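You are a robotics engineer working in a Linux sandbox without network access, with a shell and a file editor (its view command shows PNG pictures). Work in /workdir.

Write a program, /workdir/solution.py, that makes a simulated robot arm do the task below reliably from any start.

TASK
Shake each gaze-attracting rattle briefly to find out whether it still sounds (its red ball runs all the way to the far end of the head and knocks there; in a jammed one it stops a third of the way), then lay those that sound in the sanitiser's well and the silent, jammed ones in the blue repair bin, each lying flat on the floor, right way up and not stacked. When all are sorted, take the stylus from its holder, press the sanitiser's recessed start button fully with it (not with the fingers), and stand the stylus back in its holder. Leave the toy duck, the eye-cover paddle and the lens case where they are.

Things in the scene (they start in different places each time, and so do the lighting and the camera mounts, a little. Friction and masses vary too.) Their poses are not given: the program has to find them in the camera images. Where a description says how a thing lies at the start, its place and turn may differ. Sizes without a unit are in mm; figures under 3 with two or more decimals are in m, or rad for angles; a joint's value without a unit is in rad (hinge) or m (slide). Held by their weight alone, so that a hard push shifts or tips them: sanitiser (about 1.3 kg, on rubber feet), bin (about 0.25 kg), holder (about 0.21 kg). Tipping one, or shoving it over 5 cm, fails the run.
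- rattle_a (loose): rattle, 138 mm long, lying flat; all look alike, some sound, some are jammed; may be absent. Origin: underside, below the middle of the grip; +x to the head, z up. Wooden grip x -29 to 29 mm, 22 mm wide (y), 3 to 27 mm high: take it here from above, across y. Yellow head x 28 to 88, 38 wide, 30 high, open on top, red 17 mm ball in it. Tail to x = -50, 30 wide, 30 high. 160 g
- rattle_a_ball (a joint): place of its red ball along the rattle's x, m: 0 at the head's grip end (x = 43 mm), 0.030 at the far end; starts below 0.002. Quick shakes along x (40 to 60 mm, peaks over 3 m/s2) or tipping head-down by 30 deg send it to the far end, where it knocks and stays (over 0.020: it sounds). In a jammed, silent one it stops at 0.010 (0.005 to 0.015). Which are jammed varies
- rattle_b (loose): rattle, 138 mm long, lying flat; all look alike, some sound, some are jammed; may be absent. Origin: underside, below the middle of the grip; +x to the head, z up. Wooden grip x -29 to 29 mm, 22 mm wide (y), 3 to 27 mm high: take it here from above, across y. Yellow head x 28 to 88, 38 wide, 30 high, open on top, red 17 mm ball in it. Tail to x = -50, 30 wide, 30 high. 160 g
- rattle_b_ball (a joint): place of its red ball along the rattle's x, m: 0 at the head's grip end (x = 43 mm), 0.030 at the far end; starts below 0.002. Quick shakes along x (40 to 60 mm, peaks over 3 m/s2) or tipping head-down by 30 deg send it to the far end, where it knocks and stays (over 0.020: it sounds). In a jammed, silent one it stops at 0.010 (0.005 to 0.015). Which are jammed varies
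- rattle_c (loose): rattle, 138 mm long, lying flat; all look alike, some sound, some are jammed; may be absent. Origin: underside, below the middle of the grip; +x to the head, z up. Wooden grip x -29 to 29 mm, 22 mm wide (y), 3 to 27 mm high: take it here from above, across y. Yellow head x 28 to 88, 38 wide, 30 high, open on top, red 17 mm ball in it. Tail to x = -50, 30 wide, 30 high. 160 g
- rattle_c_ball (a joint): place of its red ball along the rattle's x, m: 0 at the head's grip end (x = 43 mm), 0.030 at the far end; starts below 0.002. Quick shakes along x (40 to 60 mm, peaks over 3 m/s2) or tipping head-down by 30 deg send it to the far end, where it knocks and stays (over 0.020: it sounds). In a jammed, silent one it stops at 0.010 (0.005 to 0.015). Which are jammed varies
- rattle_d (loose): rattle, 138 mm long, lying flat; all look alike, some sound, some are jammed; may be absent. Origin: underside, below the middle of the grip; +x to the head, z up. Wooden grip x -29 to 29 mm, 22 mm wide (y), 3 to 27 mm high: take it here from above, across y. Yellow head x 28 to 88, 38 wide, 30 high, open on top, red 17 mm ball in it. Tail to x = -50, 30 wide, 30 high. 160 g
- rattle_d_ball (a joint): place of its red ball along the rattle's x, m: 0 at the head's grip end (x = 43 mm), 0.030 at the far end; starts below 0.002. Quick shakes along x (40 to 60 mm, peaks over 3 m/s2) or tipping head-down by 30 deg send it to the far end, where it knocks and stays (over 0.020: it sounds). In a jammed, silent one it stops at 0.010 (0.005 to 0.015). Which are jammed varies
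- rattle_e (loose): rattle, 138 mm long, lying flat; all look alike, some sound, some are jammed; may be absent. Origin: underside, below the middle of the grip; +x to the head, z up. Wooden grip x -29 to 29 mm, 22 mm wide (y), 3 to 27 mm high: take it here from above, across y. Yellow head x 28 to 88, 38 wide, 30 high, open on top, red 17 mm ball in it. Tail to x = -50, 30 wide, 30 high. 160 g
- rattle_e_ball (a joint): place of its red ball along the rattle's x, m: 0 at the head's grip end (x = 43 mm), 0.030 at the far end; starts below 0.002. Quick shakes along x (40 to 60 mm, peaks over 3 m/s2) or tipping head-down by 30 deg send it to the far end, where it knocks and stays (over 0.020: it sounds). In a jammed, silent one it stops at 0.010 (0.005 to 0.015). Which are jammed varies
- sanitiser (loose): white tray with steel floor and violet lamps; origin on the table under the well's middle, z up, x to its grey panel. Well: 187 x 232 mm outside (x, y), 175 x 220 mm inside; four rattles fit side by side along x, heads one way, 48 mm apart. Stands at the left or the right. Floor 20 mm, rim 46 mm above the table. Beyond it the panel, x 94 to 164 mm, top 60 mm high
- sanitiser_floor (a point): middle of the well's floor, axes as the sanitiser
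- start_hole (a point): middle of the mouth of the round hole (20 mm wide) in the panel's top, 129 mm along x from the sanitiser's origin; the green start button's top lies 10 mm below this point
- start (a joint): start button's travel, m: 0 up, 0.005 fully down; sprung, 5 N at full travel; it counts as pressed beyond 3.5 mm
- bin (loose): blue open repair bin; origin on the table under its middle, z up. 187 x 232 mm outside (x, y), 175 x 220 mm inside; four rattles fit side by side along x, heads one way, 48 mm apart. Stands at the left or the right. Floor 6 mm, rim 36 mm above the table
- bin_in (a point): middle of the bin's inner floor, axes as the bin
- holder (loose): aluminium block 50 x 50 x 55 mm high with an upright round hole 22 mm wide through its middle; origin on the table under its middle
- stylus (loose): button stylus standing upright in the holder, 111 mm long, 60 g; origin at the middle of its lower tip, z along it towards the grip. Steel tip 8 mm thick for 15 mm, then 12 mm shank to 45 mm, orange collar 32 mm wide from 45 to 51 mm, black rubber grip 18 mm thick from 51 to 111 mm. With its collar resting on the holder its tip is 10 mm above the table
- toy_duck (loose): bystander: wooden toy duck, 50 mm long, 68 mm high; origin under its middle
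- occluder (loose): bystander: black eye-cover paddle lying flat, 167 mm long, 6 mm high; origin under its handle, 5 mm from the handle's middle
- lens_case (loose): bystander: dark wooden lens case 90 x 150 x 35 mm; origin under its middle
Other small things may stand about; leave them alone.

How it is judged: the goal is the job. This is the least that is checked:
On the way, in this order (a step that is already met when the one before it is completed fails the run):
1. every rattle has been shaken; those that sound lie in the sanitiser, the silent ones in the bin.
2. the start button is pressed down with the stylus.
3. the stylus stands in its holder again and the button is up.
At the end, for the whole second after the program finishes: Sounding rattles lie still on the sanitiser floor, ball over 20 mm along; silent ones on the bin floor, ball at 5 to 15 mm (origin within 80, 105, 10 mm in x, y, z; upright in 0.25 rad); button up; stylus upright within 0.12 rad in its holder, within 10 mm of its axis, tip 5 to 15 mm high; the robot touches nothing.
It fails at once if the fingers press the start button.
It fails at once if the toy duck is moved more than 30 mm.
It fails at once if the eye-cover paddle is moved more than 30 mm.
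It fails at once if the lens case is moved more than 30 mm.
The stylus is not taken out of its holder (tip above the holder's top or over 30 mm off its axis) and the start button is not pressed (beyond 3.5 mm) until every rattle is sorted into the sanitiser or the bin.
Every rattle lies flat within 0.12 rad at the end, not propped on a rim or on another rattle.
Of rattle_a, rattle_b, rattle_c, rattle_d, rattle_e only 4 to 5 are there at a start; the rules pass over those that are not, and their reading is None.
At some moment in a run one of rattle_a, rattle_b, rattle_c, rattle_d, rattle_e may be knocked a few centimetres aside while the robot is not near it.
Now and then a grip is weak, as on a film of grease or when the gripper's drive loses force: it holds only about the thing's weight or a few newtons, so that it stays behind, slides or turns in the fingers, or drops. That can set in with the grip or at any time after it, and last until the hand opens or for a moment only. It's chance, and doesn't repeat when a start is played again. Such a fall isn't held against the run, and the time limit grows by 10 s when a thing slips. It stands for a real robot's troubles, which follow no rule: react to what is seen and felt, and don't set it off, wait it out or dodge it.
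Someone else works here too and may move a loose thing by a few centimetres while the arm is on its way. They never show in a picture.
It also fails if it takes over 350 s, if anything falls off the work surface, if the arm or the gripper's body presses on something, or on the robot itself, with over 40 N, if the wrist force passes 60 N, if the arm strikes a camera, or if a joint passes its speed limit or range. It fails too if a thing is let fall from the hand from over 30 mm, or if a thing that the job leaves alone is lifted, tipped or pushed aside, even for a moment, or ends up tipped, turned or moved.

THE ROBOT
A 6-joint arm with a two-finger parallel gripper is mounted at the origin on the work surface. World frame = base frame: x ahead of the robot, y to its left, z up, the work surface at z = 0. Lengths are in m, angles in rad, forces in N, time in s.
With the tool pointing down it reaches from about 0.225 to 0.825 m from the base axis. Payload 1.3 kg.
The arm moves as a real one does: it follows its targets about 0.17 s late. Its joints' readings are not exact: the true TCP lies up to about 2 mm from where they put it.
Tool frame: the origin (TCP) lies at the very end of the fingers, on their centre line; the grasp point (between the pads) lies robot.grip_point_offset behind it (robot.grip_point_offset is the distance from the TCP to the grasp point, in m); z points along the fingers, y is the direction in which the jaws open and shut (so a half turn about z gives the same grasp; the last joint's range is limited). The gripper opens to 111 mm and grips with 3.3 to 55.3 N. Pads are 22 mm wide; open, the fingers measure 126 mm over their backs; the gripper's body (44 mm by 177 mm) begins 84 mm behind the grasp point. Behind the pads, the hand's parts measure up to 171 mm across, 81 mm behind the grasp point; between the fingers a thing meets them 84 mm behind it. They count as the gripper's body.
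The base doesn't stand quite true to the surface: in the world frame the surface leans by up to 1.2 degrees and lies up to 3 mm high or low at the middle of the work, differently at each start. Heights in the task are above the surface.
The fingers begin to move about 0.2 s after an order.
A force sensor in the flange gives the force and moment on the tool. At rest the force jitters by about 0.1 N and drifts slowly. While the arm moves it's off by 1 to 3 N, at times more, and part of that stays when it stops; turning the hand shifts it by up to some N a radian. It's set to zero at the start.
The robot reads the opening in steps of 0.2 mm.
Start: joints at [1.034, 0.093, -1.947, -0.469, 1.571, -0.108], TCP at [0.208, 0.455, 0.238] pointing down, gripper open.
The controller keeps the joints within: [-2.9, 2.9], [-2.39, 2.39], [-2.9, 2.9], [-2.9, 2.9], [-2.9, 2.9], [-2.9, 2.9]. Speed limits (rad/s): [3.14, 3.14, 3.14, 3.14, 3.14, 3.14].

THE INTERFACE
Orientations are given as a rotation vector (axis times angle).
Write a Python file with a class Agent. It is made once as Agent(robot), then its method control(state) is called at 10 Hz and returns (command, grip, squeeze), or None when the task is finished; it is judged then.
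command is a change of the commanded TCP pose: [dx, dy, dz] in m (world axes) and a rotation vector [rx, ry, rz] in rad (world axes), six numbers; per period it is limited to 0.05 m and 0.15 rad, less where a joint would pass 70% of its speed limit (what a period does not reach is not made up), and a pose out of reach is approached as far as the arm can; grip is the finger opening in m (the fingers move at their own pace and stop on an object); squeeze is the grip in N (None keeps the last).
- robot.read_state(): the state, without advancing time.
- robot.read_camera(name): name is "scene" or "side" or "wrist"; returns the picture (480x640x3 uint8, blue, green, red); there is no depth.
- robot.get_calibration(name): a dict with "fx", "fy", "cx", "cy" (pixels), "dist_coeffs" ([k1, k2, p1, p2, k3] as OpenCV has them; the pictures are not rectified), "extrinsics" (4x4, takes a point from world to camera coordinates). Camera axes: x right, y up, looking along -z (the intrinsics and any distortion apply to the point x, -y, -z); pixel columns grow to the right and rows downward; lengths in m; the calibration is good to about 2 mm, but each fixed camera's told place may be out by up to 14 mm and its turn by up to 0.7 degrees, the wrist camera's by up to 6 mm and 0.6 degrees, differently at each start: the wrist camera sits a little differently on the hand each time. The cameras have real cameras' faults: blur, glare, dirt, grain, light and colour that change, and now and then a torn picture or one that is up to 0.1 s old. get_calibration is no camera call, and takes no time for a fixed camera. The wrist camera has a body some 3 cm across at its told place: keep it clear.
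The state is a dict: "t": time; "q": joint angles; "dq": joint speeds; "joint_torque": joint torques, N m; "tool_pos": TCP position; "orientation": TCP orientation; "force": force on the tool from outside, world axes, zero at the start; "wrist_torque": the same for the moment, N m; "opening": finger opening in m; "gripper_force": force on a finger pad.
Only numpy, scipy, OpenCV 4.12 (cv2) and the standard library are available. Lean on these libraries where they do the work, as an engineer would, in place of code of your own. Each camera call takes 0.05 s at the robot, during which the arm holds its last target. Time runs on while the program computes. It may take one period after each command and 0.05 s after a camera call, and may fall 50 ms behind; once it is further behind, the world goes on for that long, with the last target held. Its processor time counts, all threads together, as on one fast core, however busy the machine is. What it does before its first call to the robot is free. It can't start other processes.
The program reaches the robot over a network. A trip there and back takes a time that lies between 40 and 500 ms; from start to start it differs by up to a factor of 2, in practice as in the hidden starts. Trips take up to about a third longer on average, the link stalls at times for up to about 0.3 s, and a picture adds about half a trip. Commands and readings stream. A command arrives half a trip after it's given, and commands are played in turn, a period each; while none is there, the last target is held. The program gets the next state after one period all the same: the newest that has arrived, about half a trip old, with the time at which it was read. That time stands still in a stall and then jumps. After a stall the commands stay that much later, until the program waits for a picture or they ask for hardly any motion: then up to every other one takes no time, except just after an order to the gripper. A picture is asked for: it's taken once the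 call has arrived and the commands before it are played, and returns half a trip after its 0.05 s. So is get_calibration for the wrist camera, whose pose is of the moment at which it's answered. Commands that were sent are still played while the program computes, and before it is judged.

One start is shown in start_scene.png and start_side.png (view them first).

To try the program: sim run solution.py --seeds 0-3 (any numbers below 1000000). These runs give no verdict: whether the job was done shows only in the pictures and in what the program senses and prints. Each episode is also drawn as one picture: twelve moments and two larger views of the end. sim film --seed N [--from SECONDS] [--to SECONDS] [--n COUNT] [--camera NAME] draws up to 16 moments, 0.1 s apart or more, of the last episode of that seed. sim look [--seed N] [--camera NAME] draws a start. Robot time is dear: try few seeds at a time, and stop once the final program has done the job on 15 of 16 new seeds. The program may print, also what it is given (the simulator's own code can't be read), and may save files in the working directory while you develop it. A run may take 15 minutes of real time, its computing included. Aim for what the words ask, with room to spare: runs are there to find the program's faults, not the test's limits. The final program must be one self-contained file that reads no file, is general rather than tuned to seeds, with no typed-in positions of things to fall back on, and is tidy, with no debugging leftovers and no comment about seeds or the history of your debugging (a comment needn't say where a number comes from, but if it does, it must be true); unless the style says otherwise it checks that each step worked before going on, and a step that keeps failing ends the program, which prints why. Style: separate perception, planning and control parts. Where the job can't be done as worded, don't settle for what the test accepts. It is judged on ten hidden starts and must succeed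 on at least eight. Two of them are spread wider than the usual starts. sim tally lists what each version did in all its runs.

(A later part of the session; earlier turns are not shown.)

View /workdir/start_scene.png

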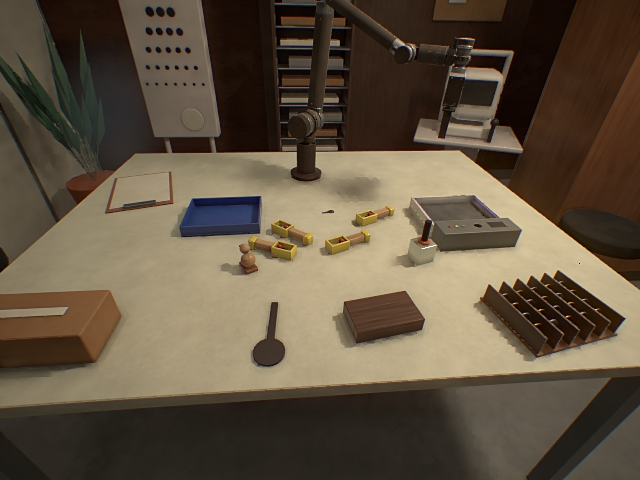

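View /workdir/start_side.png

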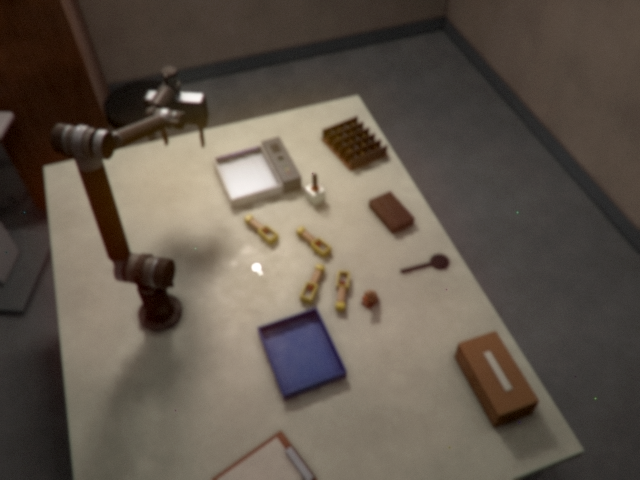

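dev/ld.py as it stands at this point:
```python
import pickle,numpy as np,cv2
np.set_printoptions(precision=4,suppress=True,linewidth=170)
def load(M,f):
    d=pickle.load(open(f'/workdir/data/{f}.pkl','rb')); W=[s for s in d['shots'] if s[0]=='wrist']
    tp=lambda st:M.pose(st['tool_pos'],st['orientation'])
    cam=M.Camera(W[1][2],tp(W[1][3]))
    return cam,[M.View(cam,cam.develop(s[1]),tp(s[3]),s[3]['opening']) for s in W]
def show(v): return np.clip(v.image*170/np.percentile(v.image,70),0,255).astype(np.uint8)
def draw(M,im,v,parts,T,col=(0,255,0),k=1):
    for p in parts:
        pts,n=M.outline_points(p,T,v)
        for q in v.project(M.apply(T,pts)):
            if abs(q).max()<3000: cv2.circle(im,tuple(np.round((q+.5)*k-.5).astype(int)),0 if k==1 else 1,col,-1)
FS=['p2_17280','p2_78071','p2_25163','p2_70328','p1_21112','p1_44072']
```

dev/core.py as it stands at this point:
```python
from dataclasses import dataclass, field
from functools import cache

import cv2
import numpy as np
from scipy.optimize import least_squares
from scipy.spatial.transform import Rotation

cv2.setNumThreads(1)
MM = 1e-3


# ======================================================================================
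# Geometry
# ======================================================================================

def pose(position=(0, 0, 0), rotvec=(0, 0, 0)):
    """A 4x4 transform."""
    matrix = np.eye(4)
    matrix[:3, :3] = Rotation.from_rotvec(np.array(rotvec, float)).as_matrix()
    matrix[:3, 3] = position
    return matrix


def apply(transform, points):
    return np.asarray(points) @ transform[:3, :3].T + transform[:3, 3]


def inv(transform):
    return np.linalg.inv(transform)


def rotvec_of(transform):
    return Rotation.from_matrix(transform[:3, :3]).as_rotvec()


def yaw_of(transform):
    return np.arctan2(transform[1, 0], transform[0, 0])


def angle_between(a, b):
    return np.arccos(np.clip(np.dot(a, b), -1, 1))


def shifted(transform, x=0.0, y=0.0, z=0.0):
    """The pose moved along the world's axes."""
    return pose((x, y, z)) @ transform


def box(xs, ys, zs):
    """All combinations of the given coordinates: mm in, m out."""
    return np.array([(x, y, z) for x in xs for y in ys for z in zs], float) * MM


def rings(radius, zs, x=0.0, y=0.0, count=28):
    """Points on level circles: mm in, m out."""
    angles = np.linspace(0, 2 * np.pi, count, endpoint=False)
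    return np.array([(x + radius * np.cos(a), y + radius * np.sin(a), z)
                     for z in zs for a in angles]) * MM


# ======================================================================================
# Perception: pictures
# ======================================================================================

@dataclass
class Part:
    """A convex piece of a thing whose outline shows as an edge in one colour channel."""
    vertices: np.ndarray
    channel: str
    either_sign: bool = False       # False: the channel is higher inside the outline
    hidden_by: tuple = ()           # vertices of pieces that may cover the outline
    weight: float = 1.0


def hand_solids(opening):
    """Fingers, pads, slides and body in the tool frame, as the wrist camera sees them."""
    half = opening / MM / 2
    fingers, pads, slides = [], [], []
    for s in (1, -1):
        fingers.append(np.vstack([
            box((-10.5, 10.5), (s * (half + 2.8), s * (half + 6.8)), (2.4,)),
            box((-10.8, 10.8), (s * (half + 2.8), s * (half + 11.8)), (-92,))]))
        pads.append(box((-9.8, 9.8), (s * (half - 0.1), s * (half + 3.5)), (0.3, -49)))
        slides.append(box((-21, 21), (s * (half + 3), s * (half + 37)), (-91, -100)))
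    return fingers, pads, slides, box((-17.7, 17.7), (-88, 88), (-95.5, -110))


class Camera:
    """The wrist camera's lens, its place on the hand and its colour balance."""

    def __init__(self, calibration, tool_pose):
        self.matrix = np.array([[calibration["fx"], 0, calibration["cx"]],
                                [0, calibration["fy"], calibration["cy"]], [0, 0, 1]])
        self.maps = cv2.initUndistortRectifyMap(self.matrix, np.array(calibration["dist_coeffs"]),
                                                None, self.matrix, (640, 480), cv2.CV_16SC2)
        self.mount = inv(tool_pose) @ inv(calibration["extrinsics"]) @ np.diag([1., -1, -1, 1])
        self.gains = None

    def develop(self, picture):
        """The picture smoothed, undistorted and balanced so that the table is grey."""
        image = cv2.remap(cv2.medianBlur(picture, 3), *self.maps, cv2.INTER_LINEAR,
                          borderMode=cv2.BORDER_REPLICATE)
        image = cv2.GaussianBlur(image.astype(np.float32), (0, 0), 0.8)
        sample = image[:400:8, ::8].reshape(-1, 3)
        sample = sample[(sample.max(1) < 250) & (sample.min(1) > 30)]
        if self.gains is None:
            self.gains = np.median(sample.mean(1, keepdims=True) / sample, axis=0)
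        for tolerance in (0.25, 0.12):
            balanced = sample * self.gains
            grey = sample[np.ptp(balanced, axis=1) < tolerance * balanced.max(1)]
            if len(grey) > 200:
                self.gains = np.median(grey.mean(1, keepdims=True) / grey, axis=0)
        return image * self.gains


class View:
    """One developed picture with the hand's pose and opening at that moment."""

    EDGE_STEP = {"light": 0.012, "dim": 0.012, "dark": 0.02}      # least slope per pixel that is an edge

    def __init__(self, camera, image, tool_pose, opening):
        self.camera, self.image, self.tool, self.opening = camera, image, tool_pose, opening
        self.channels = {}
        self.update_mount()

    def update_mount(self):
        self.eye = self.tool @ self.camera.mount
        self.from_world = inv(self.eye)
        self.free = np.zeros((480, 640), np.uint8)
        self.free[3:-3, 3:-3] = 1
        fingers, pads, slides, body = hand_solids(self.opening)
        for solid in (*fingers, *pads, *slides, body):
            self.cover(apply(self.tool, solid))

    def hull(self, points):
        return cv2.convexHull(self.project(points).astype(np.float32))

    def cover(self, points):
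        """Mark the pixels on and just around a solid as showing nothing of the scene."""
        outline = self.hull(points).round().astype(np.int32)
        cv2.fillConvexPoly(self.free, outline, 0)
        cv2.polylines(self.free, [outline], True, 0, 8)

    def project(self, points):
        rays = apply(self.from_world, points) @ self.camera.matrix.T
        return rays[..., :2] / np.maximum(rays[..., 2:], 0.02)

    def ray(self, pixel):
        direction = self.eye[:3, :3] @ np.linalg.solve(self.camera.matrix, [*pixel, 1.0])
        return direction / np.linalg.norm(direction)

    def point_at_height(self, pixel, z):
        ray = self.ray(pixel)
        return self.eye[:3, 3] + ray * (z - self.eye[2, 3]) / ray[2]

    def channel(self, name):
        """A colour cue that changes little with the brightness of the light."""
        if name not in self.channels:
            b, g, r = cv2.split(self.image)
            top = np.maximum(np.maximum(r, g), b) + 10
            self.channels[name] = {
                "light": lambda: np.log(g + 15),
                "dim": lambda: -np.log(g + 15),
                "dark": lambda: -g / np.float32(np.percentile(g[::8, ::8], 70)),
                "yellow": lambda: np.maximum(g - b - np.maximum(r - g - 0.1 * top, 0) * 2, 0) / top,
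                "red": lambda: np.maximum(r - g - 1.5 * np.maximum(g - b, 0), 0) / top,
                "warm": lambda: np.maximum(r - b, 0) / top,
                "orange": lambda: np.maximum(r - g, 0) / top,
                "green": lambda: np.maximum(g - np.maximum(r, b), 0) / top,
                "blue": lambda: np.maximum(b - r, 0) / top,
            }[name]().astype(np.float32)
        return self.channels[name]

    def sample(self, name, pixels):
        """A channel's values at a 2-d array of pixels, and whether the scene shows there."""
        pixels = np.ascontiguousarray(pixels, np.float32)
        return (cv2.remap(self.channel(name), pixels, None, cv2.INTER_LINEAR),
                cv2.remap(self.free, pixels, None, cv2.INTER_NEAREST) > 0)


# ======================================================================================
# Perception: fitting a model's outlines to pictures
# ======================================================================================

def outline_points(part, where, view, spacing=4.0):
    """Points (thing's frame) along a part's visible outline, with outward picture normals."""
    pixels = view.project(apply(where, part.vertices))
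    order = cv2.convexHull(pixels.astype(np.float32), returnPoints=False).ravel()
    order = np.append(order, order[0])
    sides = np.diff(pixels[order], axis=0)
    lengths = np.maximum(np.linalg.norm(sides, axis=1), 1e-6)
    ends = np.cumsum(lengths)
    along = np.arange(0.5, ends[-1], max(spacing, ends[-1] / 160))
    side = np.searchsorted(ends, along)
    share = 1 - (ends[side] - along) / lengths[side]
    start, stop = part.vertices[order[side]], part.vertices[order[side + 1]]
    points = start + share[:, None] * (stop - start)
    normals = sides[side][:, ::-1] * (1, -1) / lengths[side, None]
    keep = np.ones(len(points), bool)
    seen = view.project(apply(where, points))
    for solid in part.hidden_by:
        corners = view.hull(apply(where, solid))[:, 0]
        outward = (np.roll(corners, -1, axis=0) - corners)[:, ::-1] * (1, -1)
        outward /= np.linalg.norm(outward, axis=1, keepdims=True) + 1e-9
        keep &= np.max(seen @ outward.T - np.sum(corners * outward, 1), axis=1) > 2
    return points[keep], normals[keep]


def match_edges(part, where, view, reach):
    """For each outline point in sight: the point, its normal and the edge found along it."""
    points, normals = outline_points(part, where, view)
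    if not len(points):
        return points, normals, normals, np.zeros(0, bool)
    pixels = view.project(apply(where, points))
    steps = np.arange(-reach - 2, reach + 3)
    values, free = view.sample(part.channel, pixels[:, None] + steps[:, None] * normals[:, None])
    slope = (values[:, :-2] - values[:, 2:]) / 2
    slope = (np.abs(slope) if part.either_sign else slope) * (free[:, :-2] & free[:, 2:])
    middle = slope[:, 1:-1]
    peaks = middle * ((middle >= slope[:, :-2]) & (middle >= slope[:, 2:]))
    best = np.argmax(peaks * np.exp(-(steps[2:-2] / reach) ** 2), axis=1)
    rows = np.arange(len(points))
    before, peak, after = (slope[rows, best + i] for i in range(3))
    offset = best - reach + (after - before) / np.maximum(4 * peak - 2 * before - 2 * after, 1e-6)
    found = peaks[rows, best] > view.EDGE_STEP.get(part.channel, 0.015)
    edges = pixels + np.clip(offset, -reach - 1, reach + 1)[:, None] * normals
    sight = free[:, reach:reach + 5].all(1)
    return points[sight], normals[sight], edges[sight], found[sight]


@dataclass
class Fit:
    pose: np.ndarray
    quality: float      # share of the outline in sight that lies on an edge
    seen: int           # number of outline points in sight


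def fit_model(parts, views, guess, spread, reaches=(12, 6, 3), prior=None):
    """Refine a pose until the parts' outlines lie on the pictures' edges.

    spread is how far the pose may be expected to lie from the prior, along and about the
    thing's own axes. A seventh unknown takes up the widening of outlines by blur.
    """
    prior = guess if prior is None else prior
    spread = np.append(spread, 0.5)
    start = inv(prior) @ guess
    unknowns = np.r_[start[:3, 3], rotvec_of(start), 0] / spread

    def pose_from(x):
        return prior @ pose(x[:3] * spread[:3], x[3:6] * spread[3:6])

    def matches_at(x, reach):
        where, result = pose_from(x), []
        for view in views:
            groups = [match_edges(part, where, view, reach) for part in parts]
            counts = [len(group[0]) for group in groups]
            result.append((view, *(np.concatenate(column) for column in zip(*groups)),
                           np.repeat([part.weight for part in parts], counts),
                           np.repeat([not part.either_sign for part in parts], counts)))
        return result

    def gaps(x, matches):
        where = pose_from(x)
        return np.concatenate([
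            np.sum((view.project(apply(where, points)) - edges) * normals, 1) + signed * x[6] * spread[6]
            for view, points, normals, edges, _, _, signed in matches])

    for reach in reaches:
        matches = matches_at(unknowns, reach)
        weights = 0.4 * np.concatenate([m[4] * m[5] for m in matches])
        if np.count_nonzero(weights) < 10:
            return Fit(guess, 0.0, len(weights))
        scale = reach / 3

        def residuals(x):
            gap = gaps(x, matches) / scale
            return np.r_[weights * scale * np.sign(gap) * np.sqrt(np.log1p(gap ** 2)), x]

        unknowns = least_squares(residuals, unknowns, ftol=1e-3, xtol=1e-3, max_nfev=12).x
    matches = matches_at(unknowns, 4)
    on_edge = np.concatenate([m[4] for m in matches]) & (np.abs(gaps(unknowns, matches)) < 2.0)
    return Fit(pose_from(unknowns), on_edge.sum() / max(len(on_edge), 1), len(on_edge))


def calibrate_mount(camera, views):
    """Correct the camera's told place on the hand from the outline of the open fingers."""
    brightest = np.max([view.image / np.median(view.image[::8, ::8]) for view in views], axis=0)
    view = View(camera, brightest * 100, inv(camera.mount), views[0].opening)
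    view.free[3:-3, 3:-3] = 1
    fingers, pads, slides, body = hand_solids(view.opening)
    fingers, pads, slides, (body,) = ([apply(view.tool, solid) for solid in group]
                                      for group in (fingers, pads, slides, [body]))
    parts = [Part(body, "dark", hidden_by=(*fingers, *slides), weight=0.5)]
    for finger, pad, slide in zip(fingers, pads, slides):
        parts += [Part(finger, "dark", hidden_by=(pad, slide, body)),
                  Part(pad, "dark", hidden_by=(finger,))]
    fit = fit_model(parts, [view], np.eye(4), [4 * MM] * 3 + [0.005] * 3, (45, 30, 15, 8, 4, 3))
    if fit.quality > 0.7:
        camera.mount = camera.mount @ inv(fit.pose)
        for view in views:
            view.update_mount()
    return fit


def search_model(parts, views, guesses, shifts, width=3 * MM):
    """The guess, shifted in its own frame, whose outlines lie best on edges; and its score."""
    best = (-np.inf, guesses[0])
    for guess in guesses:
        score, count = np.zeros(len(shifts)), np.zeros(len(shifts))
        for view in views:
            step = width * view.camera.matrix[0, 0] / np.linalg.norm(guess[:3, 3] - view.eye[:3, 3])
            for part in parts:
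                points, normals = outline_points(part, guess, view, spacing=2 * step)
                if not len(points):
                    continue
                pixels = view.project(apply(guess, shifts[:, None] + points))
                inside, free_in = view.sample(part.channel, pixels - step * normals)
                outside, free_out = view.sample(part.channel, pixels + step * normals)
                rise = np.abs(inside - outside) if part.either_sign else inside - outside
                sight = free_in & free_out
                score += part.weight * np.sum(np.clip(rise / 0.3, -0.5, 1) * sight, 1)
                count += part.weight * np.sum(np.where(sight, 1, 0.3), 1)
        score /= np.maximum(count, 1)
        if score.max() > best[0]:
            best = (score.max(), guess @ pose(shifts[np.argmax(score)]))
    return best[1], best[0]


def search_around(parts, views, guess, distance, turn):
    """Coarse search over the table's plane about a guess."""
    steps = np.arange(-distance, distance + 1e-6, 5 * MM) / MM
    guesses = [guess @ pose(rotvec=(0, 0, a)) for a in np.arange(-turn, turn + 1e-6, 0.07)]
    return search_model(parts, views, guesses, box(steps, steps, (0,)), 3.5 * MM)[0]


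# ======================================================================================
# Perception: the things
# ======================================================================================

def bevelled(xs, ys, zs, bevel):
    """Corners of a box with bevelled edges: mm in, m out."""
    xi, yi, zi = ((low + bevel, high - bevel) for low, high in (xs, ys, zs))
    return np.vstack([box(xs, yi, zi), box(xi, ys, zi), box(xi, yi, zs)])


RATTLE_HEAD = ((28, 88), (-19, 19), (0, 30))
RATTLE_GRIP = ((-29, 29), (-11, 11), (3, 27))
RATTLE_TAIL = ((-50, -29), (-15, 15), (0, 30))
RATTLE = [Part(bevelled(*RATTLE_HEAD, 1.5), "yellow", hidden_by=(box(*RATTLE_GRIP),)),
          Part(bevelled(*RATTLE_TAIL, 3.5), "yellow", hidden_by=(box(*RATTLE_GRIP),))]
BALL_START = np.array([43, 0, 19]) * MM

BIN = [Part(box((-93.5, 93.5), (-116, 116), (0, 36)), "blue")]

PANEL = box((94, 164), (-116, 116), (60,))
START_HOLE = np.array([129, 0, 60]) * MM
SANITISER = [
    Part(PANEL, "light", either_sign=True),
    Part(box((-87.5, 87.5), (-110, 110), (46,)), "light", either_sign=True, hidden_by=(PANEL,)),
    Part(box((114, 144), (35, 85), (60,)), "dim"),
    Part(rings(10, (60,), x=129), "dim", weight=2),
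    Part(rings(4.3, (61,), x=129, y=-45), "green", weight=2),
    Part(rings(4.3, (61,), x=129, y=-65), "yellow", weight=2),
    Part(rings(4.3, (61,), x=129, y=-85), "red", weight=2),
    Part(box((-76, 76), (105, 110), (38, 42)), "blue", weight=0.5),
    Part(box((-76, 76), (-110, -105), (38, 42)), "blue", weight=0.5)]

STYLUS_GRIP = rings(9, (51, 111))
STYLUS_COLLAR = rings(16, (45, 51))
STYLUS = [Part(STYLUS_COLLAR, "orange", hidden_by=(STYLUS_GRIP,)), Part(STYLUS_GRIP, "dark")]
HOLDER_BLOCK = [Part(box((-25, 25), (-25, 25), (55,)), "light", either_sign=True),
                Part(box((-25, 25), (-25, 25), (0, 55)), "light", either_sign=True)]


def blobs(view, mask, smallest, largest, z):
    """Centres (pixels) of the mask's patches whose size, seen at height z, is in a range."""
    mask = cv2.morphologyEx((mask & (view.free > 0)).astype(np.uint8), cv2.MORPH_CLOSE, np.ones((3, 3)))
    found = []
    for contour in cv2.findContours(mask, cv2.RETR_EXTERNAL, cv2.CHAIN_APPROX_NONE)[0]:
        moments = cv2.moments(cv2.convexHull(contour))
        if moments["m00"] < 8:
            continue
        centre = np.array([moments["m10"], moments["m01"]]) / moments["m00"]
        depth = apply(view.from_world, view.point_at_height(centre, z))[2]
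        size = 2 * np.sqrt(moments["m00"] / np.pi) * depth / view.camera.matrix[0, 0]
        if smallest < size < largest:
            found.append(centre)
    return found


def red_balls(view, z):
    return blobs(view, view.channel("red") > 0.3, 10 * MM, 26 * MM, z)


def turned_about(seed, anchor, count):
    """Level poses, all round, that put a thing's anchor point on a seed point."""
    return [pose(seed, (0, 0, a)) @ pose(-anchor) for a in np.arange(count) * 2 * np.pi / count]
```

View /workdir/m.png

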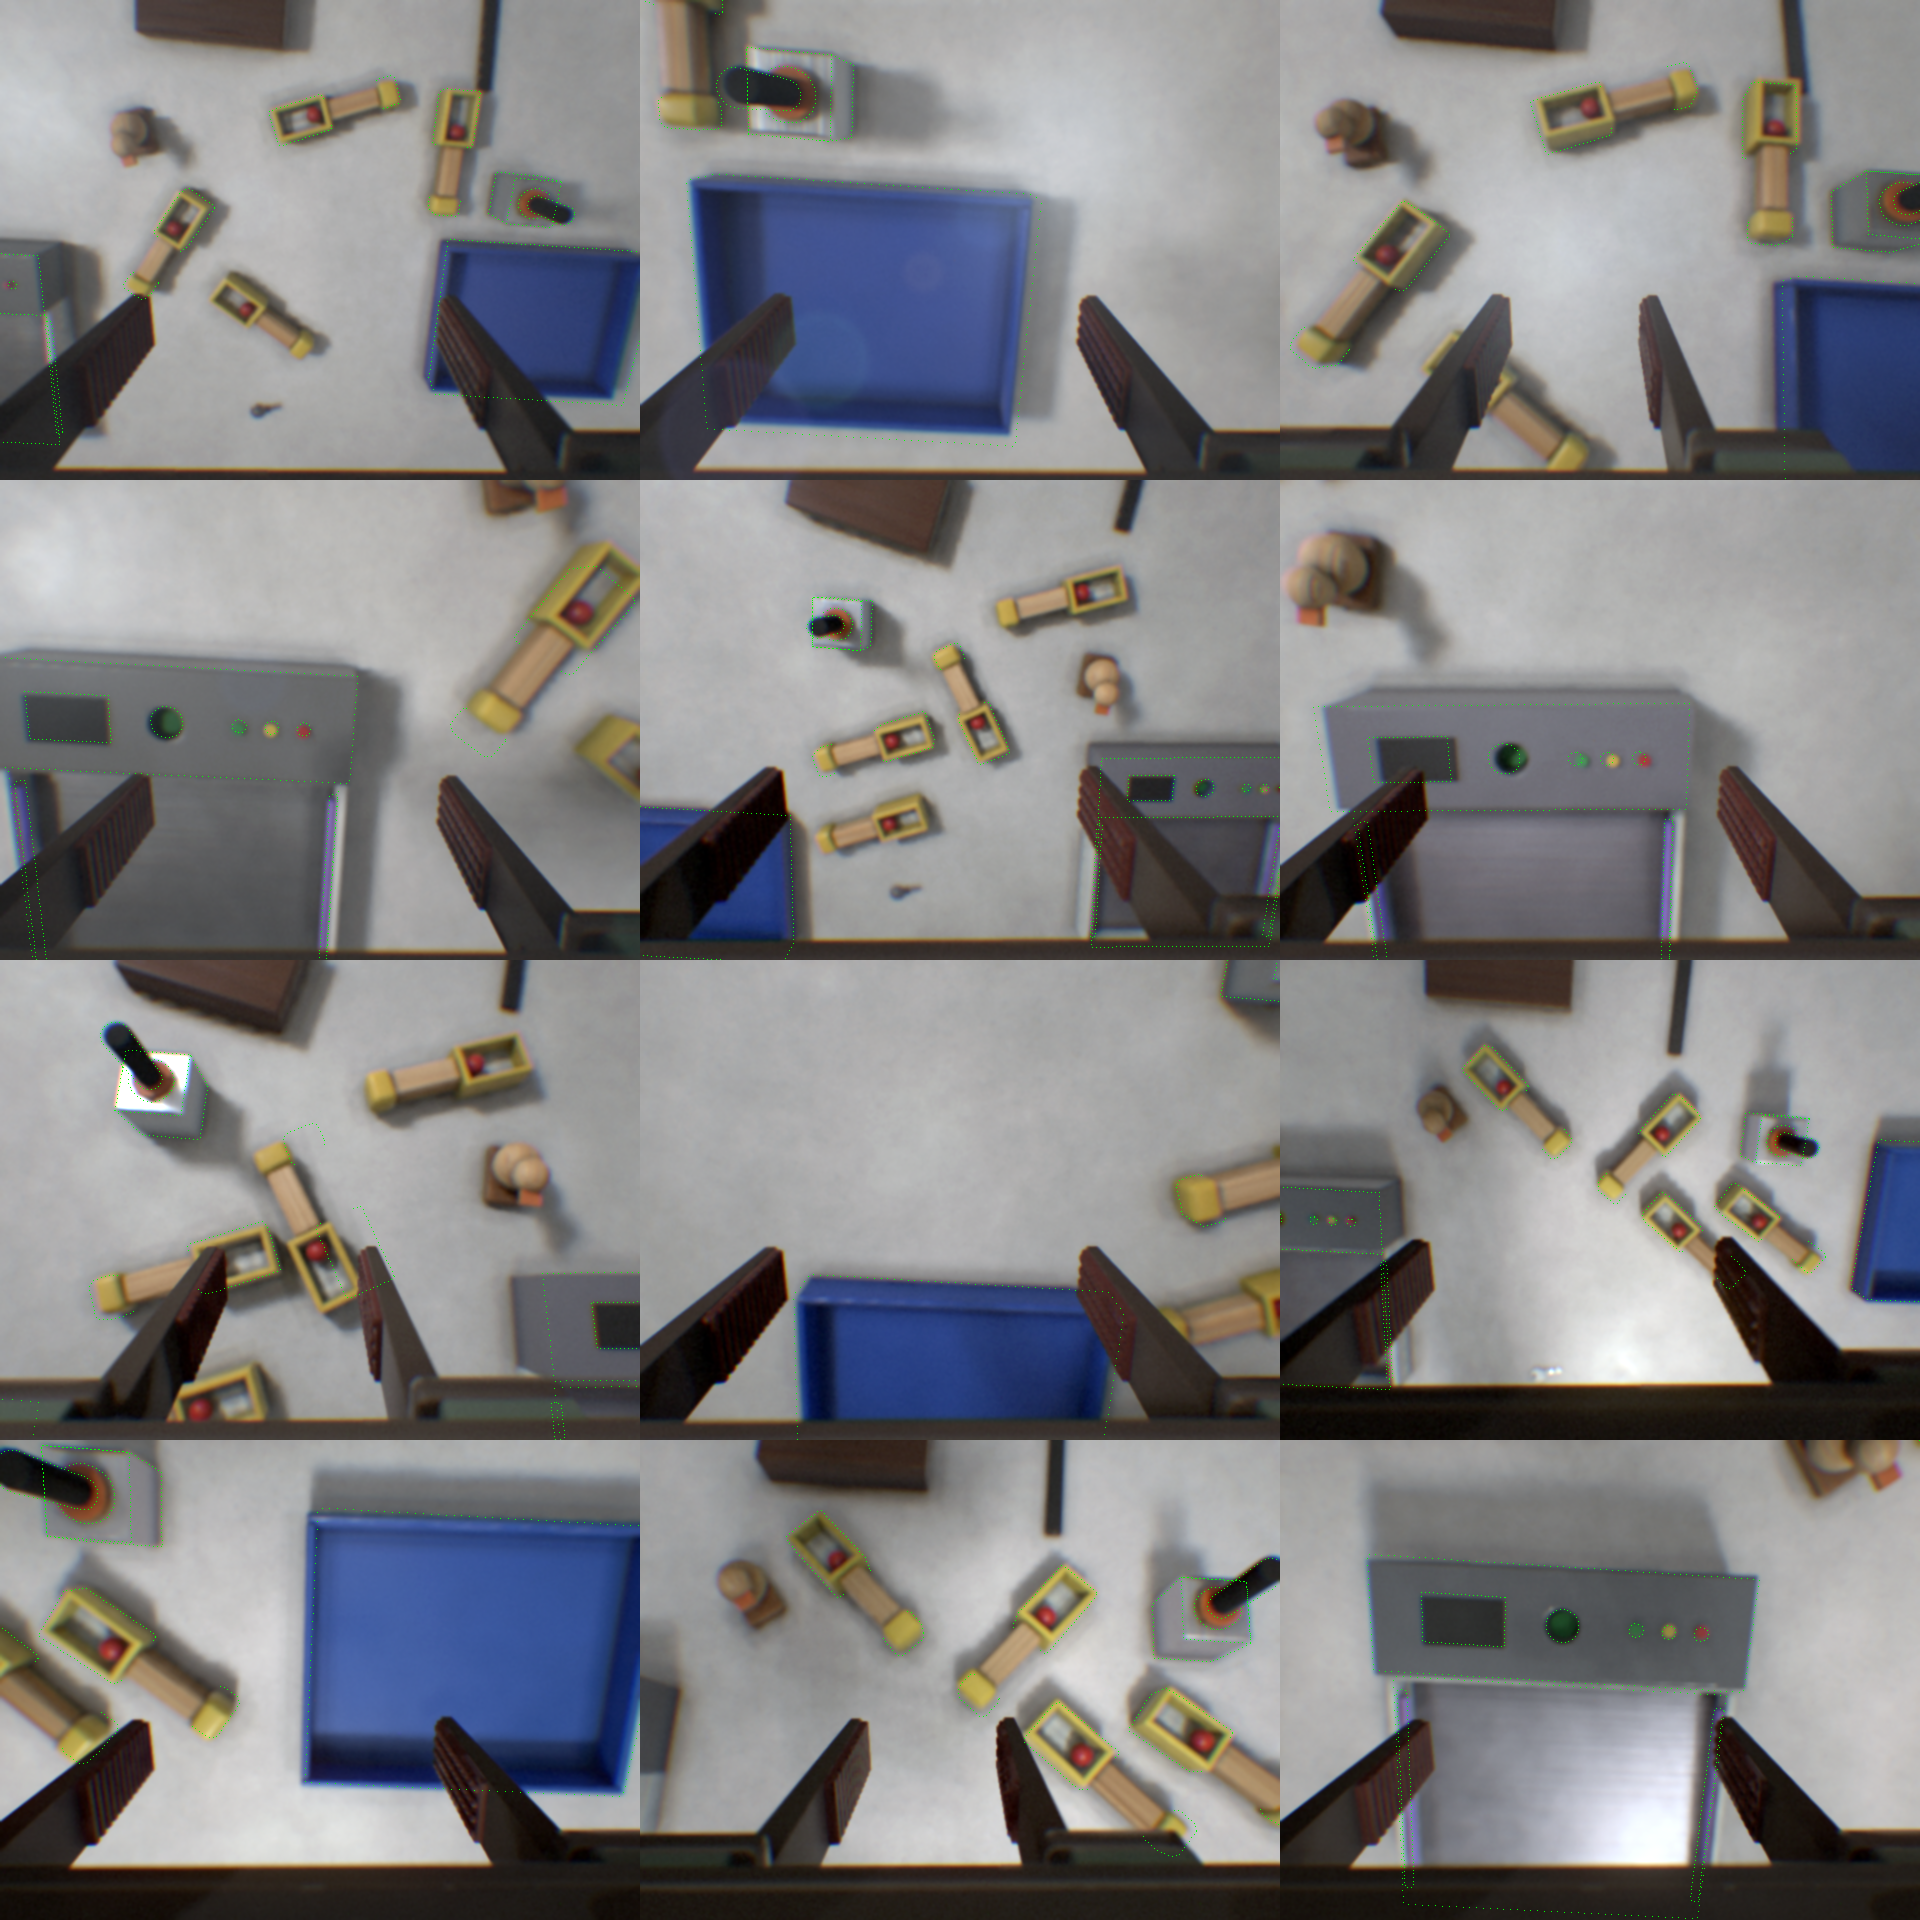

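```bash
cd /workdir; python3 - <<'E'
s=open('/workdir/dev/core.py').read()
s=s.replace('''        def residuals(x):
            gap''','''        def residuals(change):
            x = unknowns + change
            gap''').replace("unknowns = least_squares(residuals, unknowns, ftol=1e-3, xtol=1e-3, max_nfev=12).x","unknowns = unknowns + least_squares(residuals, np.zeros(7), ftol=1e-3, max_nfev=12).x")
open('/workdir/dev/core.py','w').write(s)
E
python3 dev/a6.py
```

View /workdir/m.png

```text
p2_17280
[0.512]
san q0.73 1113 [393.6679 423.0448  -1.3803] [16.4482 -7.5016] -0.052
0.1891920566558838
    q0.82 549 [393.9241 422.4484  -0.1089] [ 15.6766 -17.0896] -0.053
    q0.81 362 [393.1063 423.4872  -2.3534] [16.8962 -4.8238] -0.052
    q0.80 399 [393.079  423.4851  -0.6804] [ 16.2422 -13.0187] -0.052
bin q0.83 563 [ 457.2193 -266.3576   -7.4975] [23.299  -6.3598] -0.056
0.19028306007385254
    q1.00 121 [ 455.6597 -264.7203   -9.5752] [ 16.7173 -10.0412] -0.051
    q1.00 112 [ 457.495  -268.3689   -9.3324] [20.709  -6.0196] -0.052
    q1.00 160 [ 456.4033 -270.4777   -9.7848] [19.6044 -3.7916] -0.057
    q1.00 160 [ 457.0891 -265.8939   -9.6767] [17.9482 -6.4751] -0.054
    q0.93 143 [ 452.5146 -266.5669  -12.7044] [ 23.9    -35.2829] -0.056
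    q1.00 83 [ 456.6889 -268.4333   -9.6334] [19.0465 -5.1928] -0.053
    q1.00 74 [ 456.9965 -268.3789   -8.512 ] [17.6514 -4.6486] -0.050
rattle 0.43 q0.71 261 [516.9161 136.9227  -7.0909] [-0.9127  6.6578] -2.213
rattle 0.60 q0.67 190 [631.7977 117.9109  -2.9969] [-0.7361  2.0774] 2.555
rattle 0.80 q0.91 197 [535.7523 182.3461  -3.6771] [ 2.9365 -0.8034] -0.596
rattle 0.63 q0.76 180 [710.559  -42.0973  -1.8593] [ 0.5581 -2.7824] 1.841
rattle 0.45 q0.89 265 [445.5724  44.24    -8.99  ] [ 2.6817 -4.3419] 0.902
rattle 0.60 q0.86 143 [ 639.4987 -153.3693  -11.4913] [3.4893 5.8179] -0.065
0.28891444206237793
R q0.71 261 [516.9161 136.9227  -7.0909] [-0.9127  6.6578] -2.213
      q0.76 87 [517.7391 134.8072  -4.4136] [-2.2654  9.1337] -2.241
      q0.70 79 [519.894  137.8342 -10.6156] [-4.0136  9.8554] -2.246
      q0.51 67 [519.1929 145.8011  -7.854 ] [1.8445 6.0366] -2.157
Traceback (most recent call last):
  File "/workdir/dev/a6.py", line 39, in <module>
    print('  ball',apply(inv(r.pose),np.linalg.lstsq(sum(A),sum(B))[0])*1e3)
                                     ~~~~~~~~~~~~~~~^^^^^^^^^^^^^^^
numpy.linalg.LinAlgError: 0-dimensional array given. Array must be two-dimensional
```

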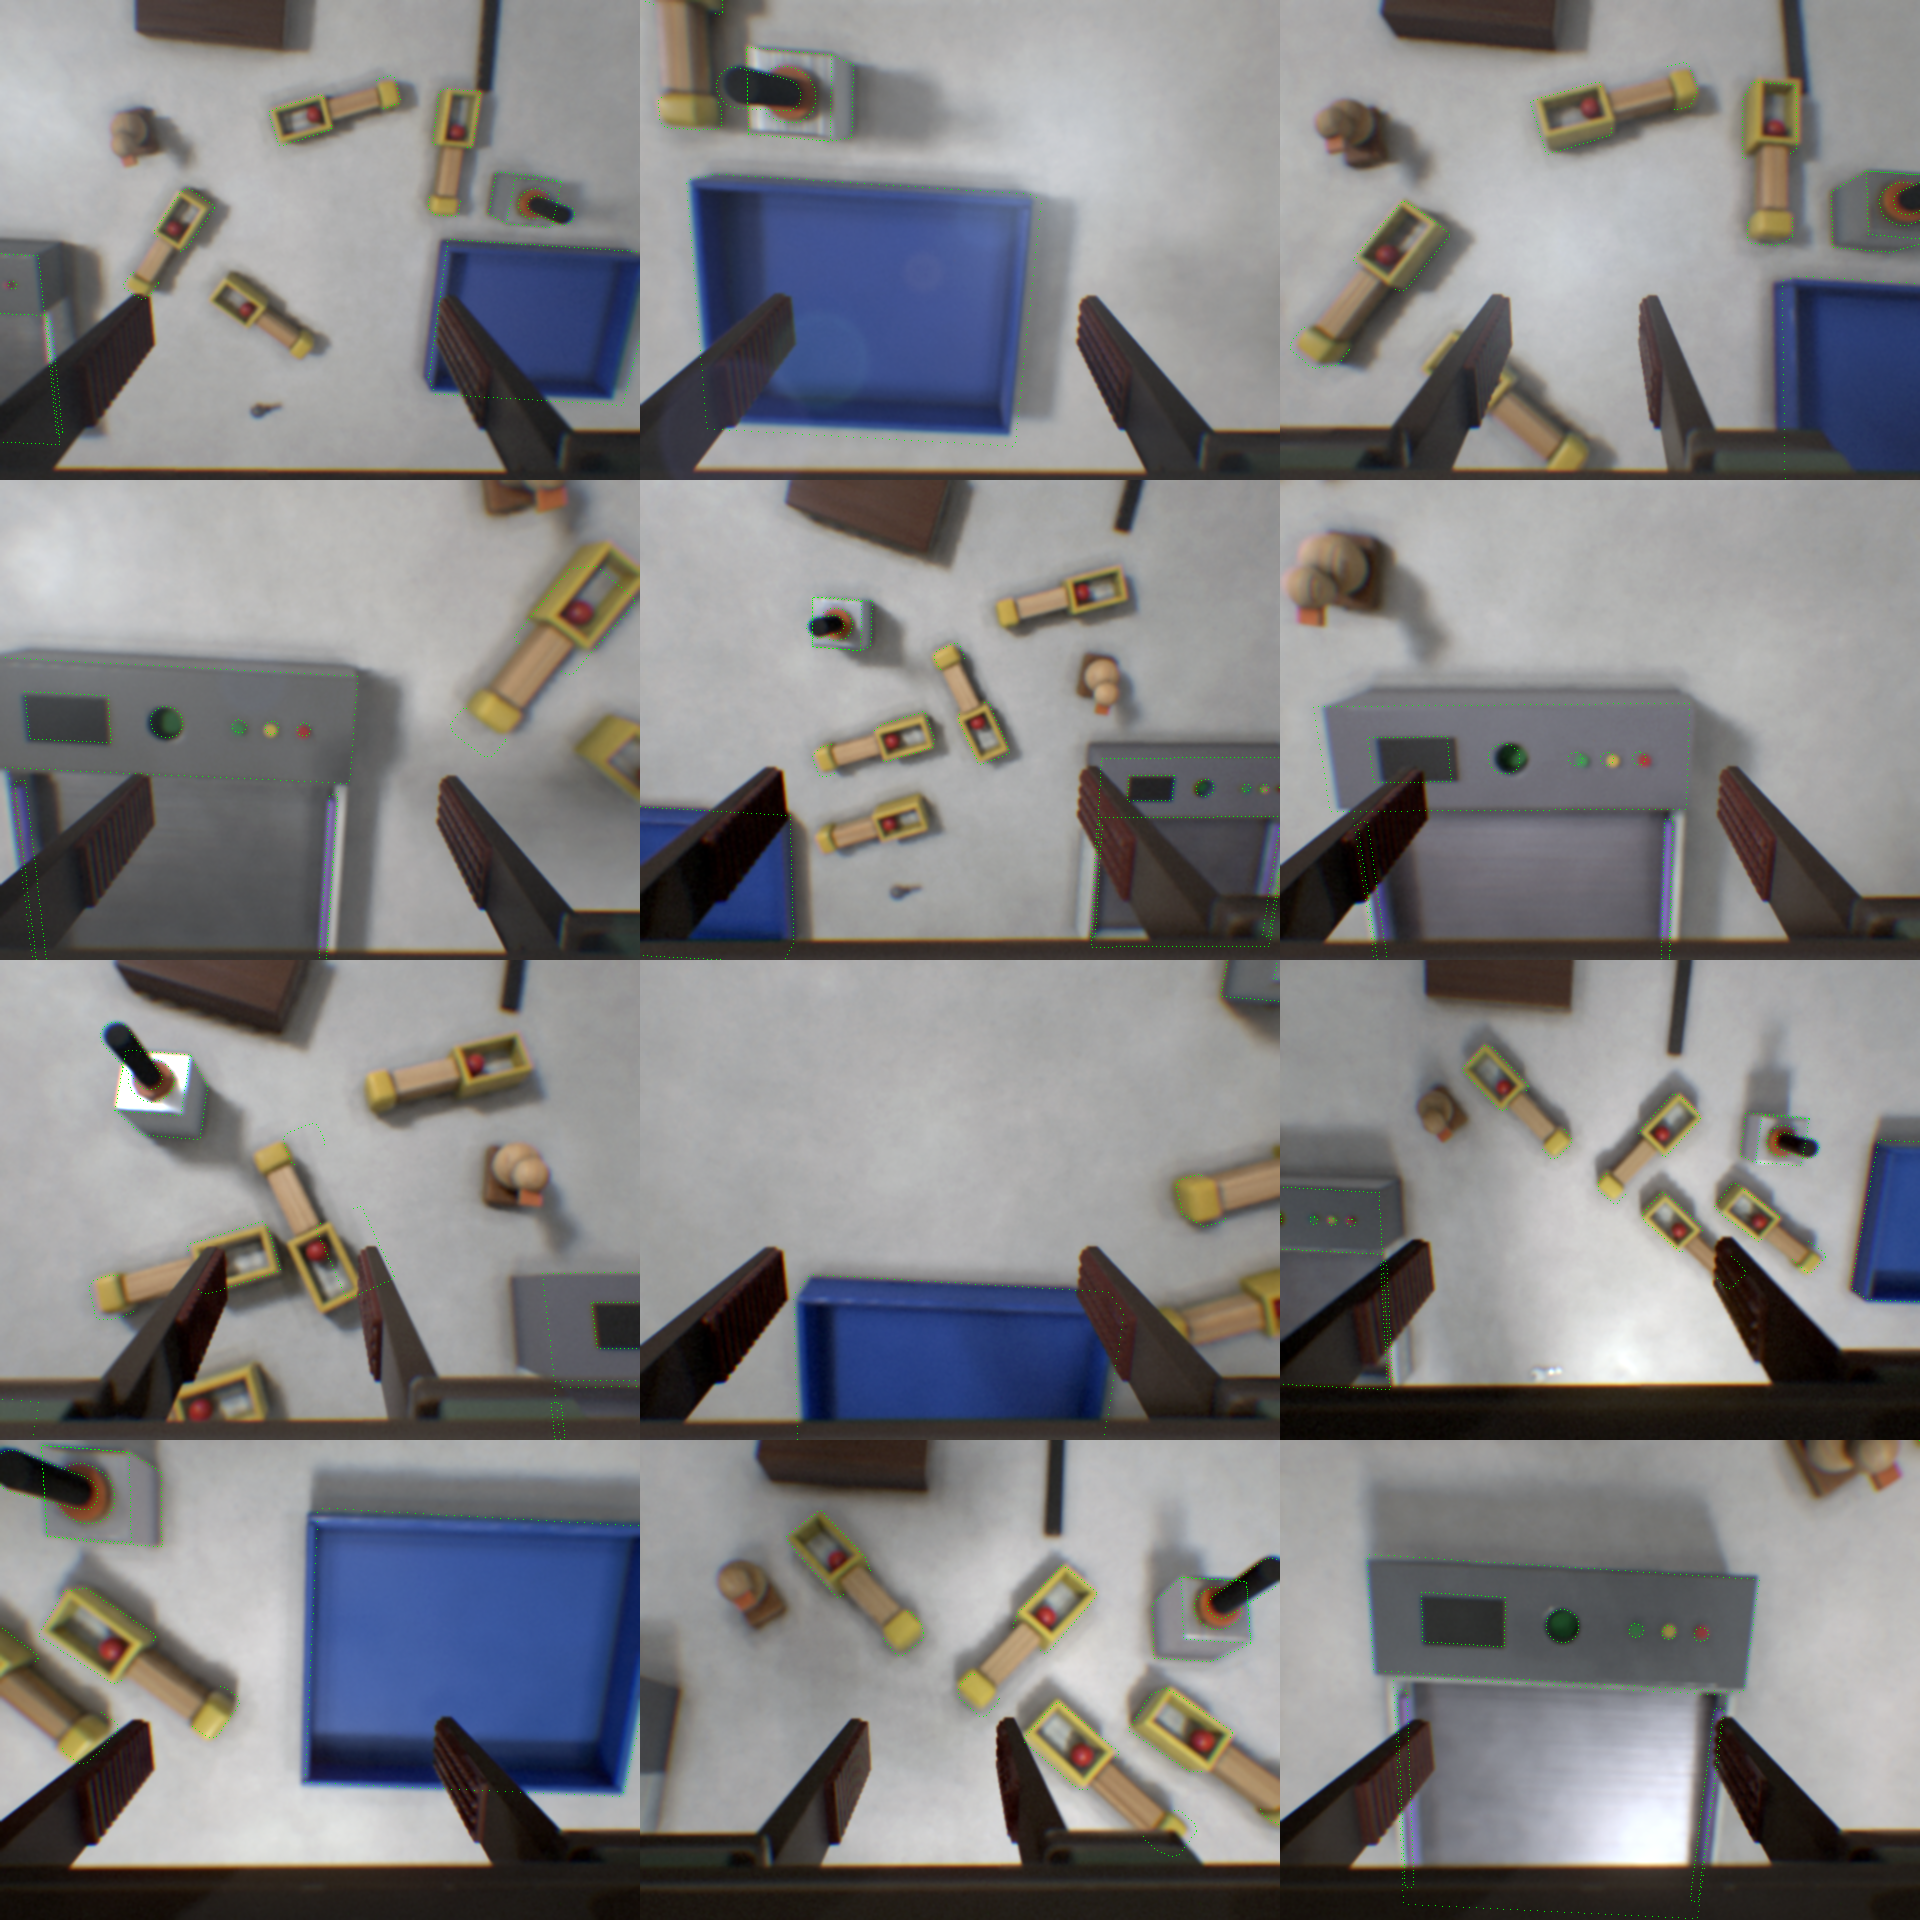

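```bash
cd /workdir; cat > dev/a7.py <<'E'
import sys; sys.path.insert(0,'dev')
import core as M; from core import *; from ld import *
rows=[]
for f,i,x,y in [('p2_17280',10,270,40),('p2_78071',9,60,30),('p2_25163',6,0,100),('p1_44072',4,170,0),('p1_21112',4,330,130)]:
    cam,V=load(M,f); v=V[i]; c=lambda a:cv2.resize(a[y:y+200,x:x+240],None,fx=2,fy=2,interpolation=cv2.INTER_CUBIC)
    g=lambda a:cv2.cvtColor(np.clip(a*350,0,255).astype(np.uint8),cv2.COLOR_GRAY2BGR)
    b,gg,r=cv2.split(v.image); top=v.image.max(2)+10
    rows.append(np.hstack([c(show(v)),c(g(v.channel('yellow'))),c(g((gg-b)/top)),c(g((r-gg)/top))]))
cv2.imwrite('m.png',np.vstack(rows))
E
python3 dev/a7.py
```

View /workdir/m.png

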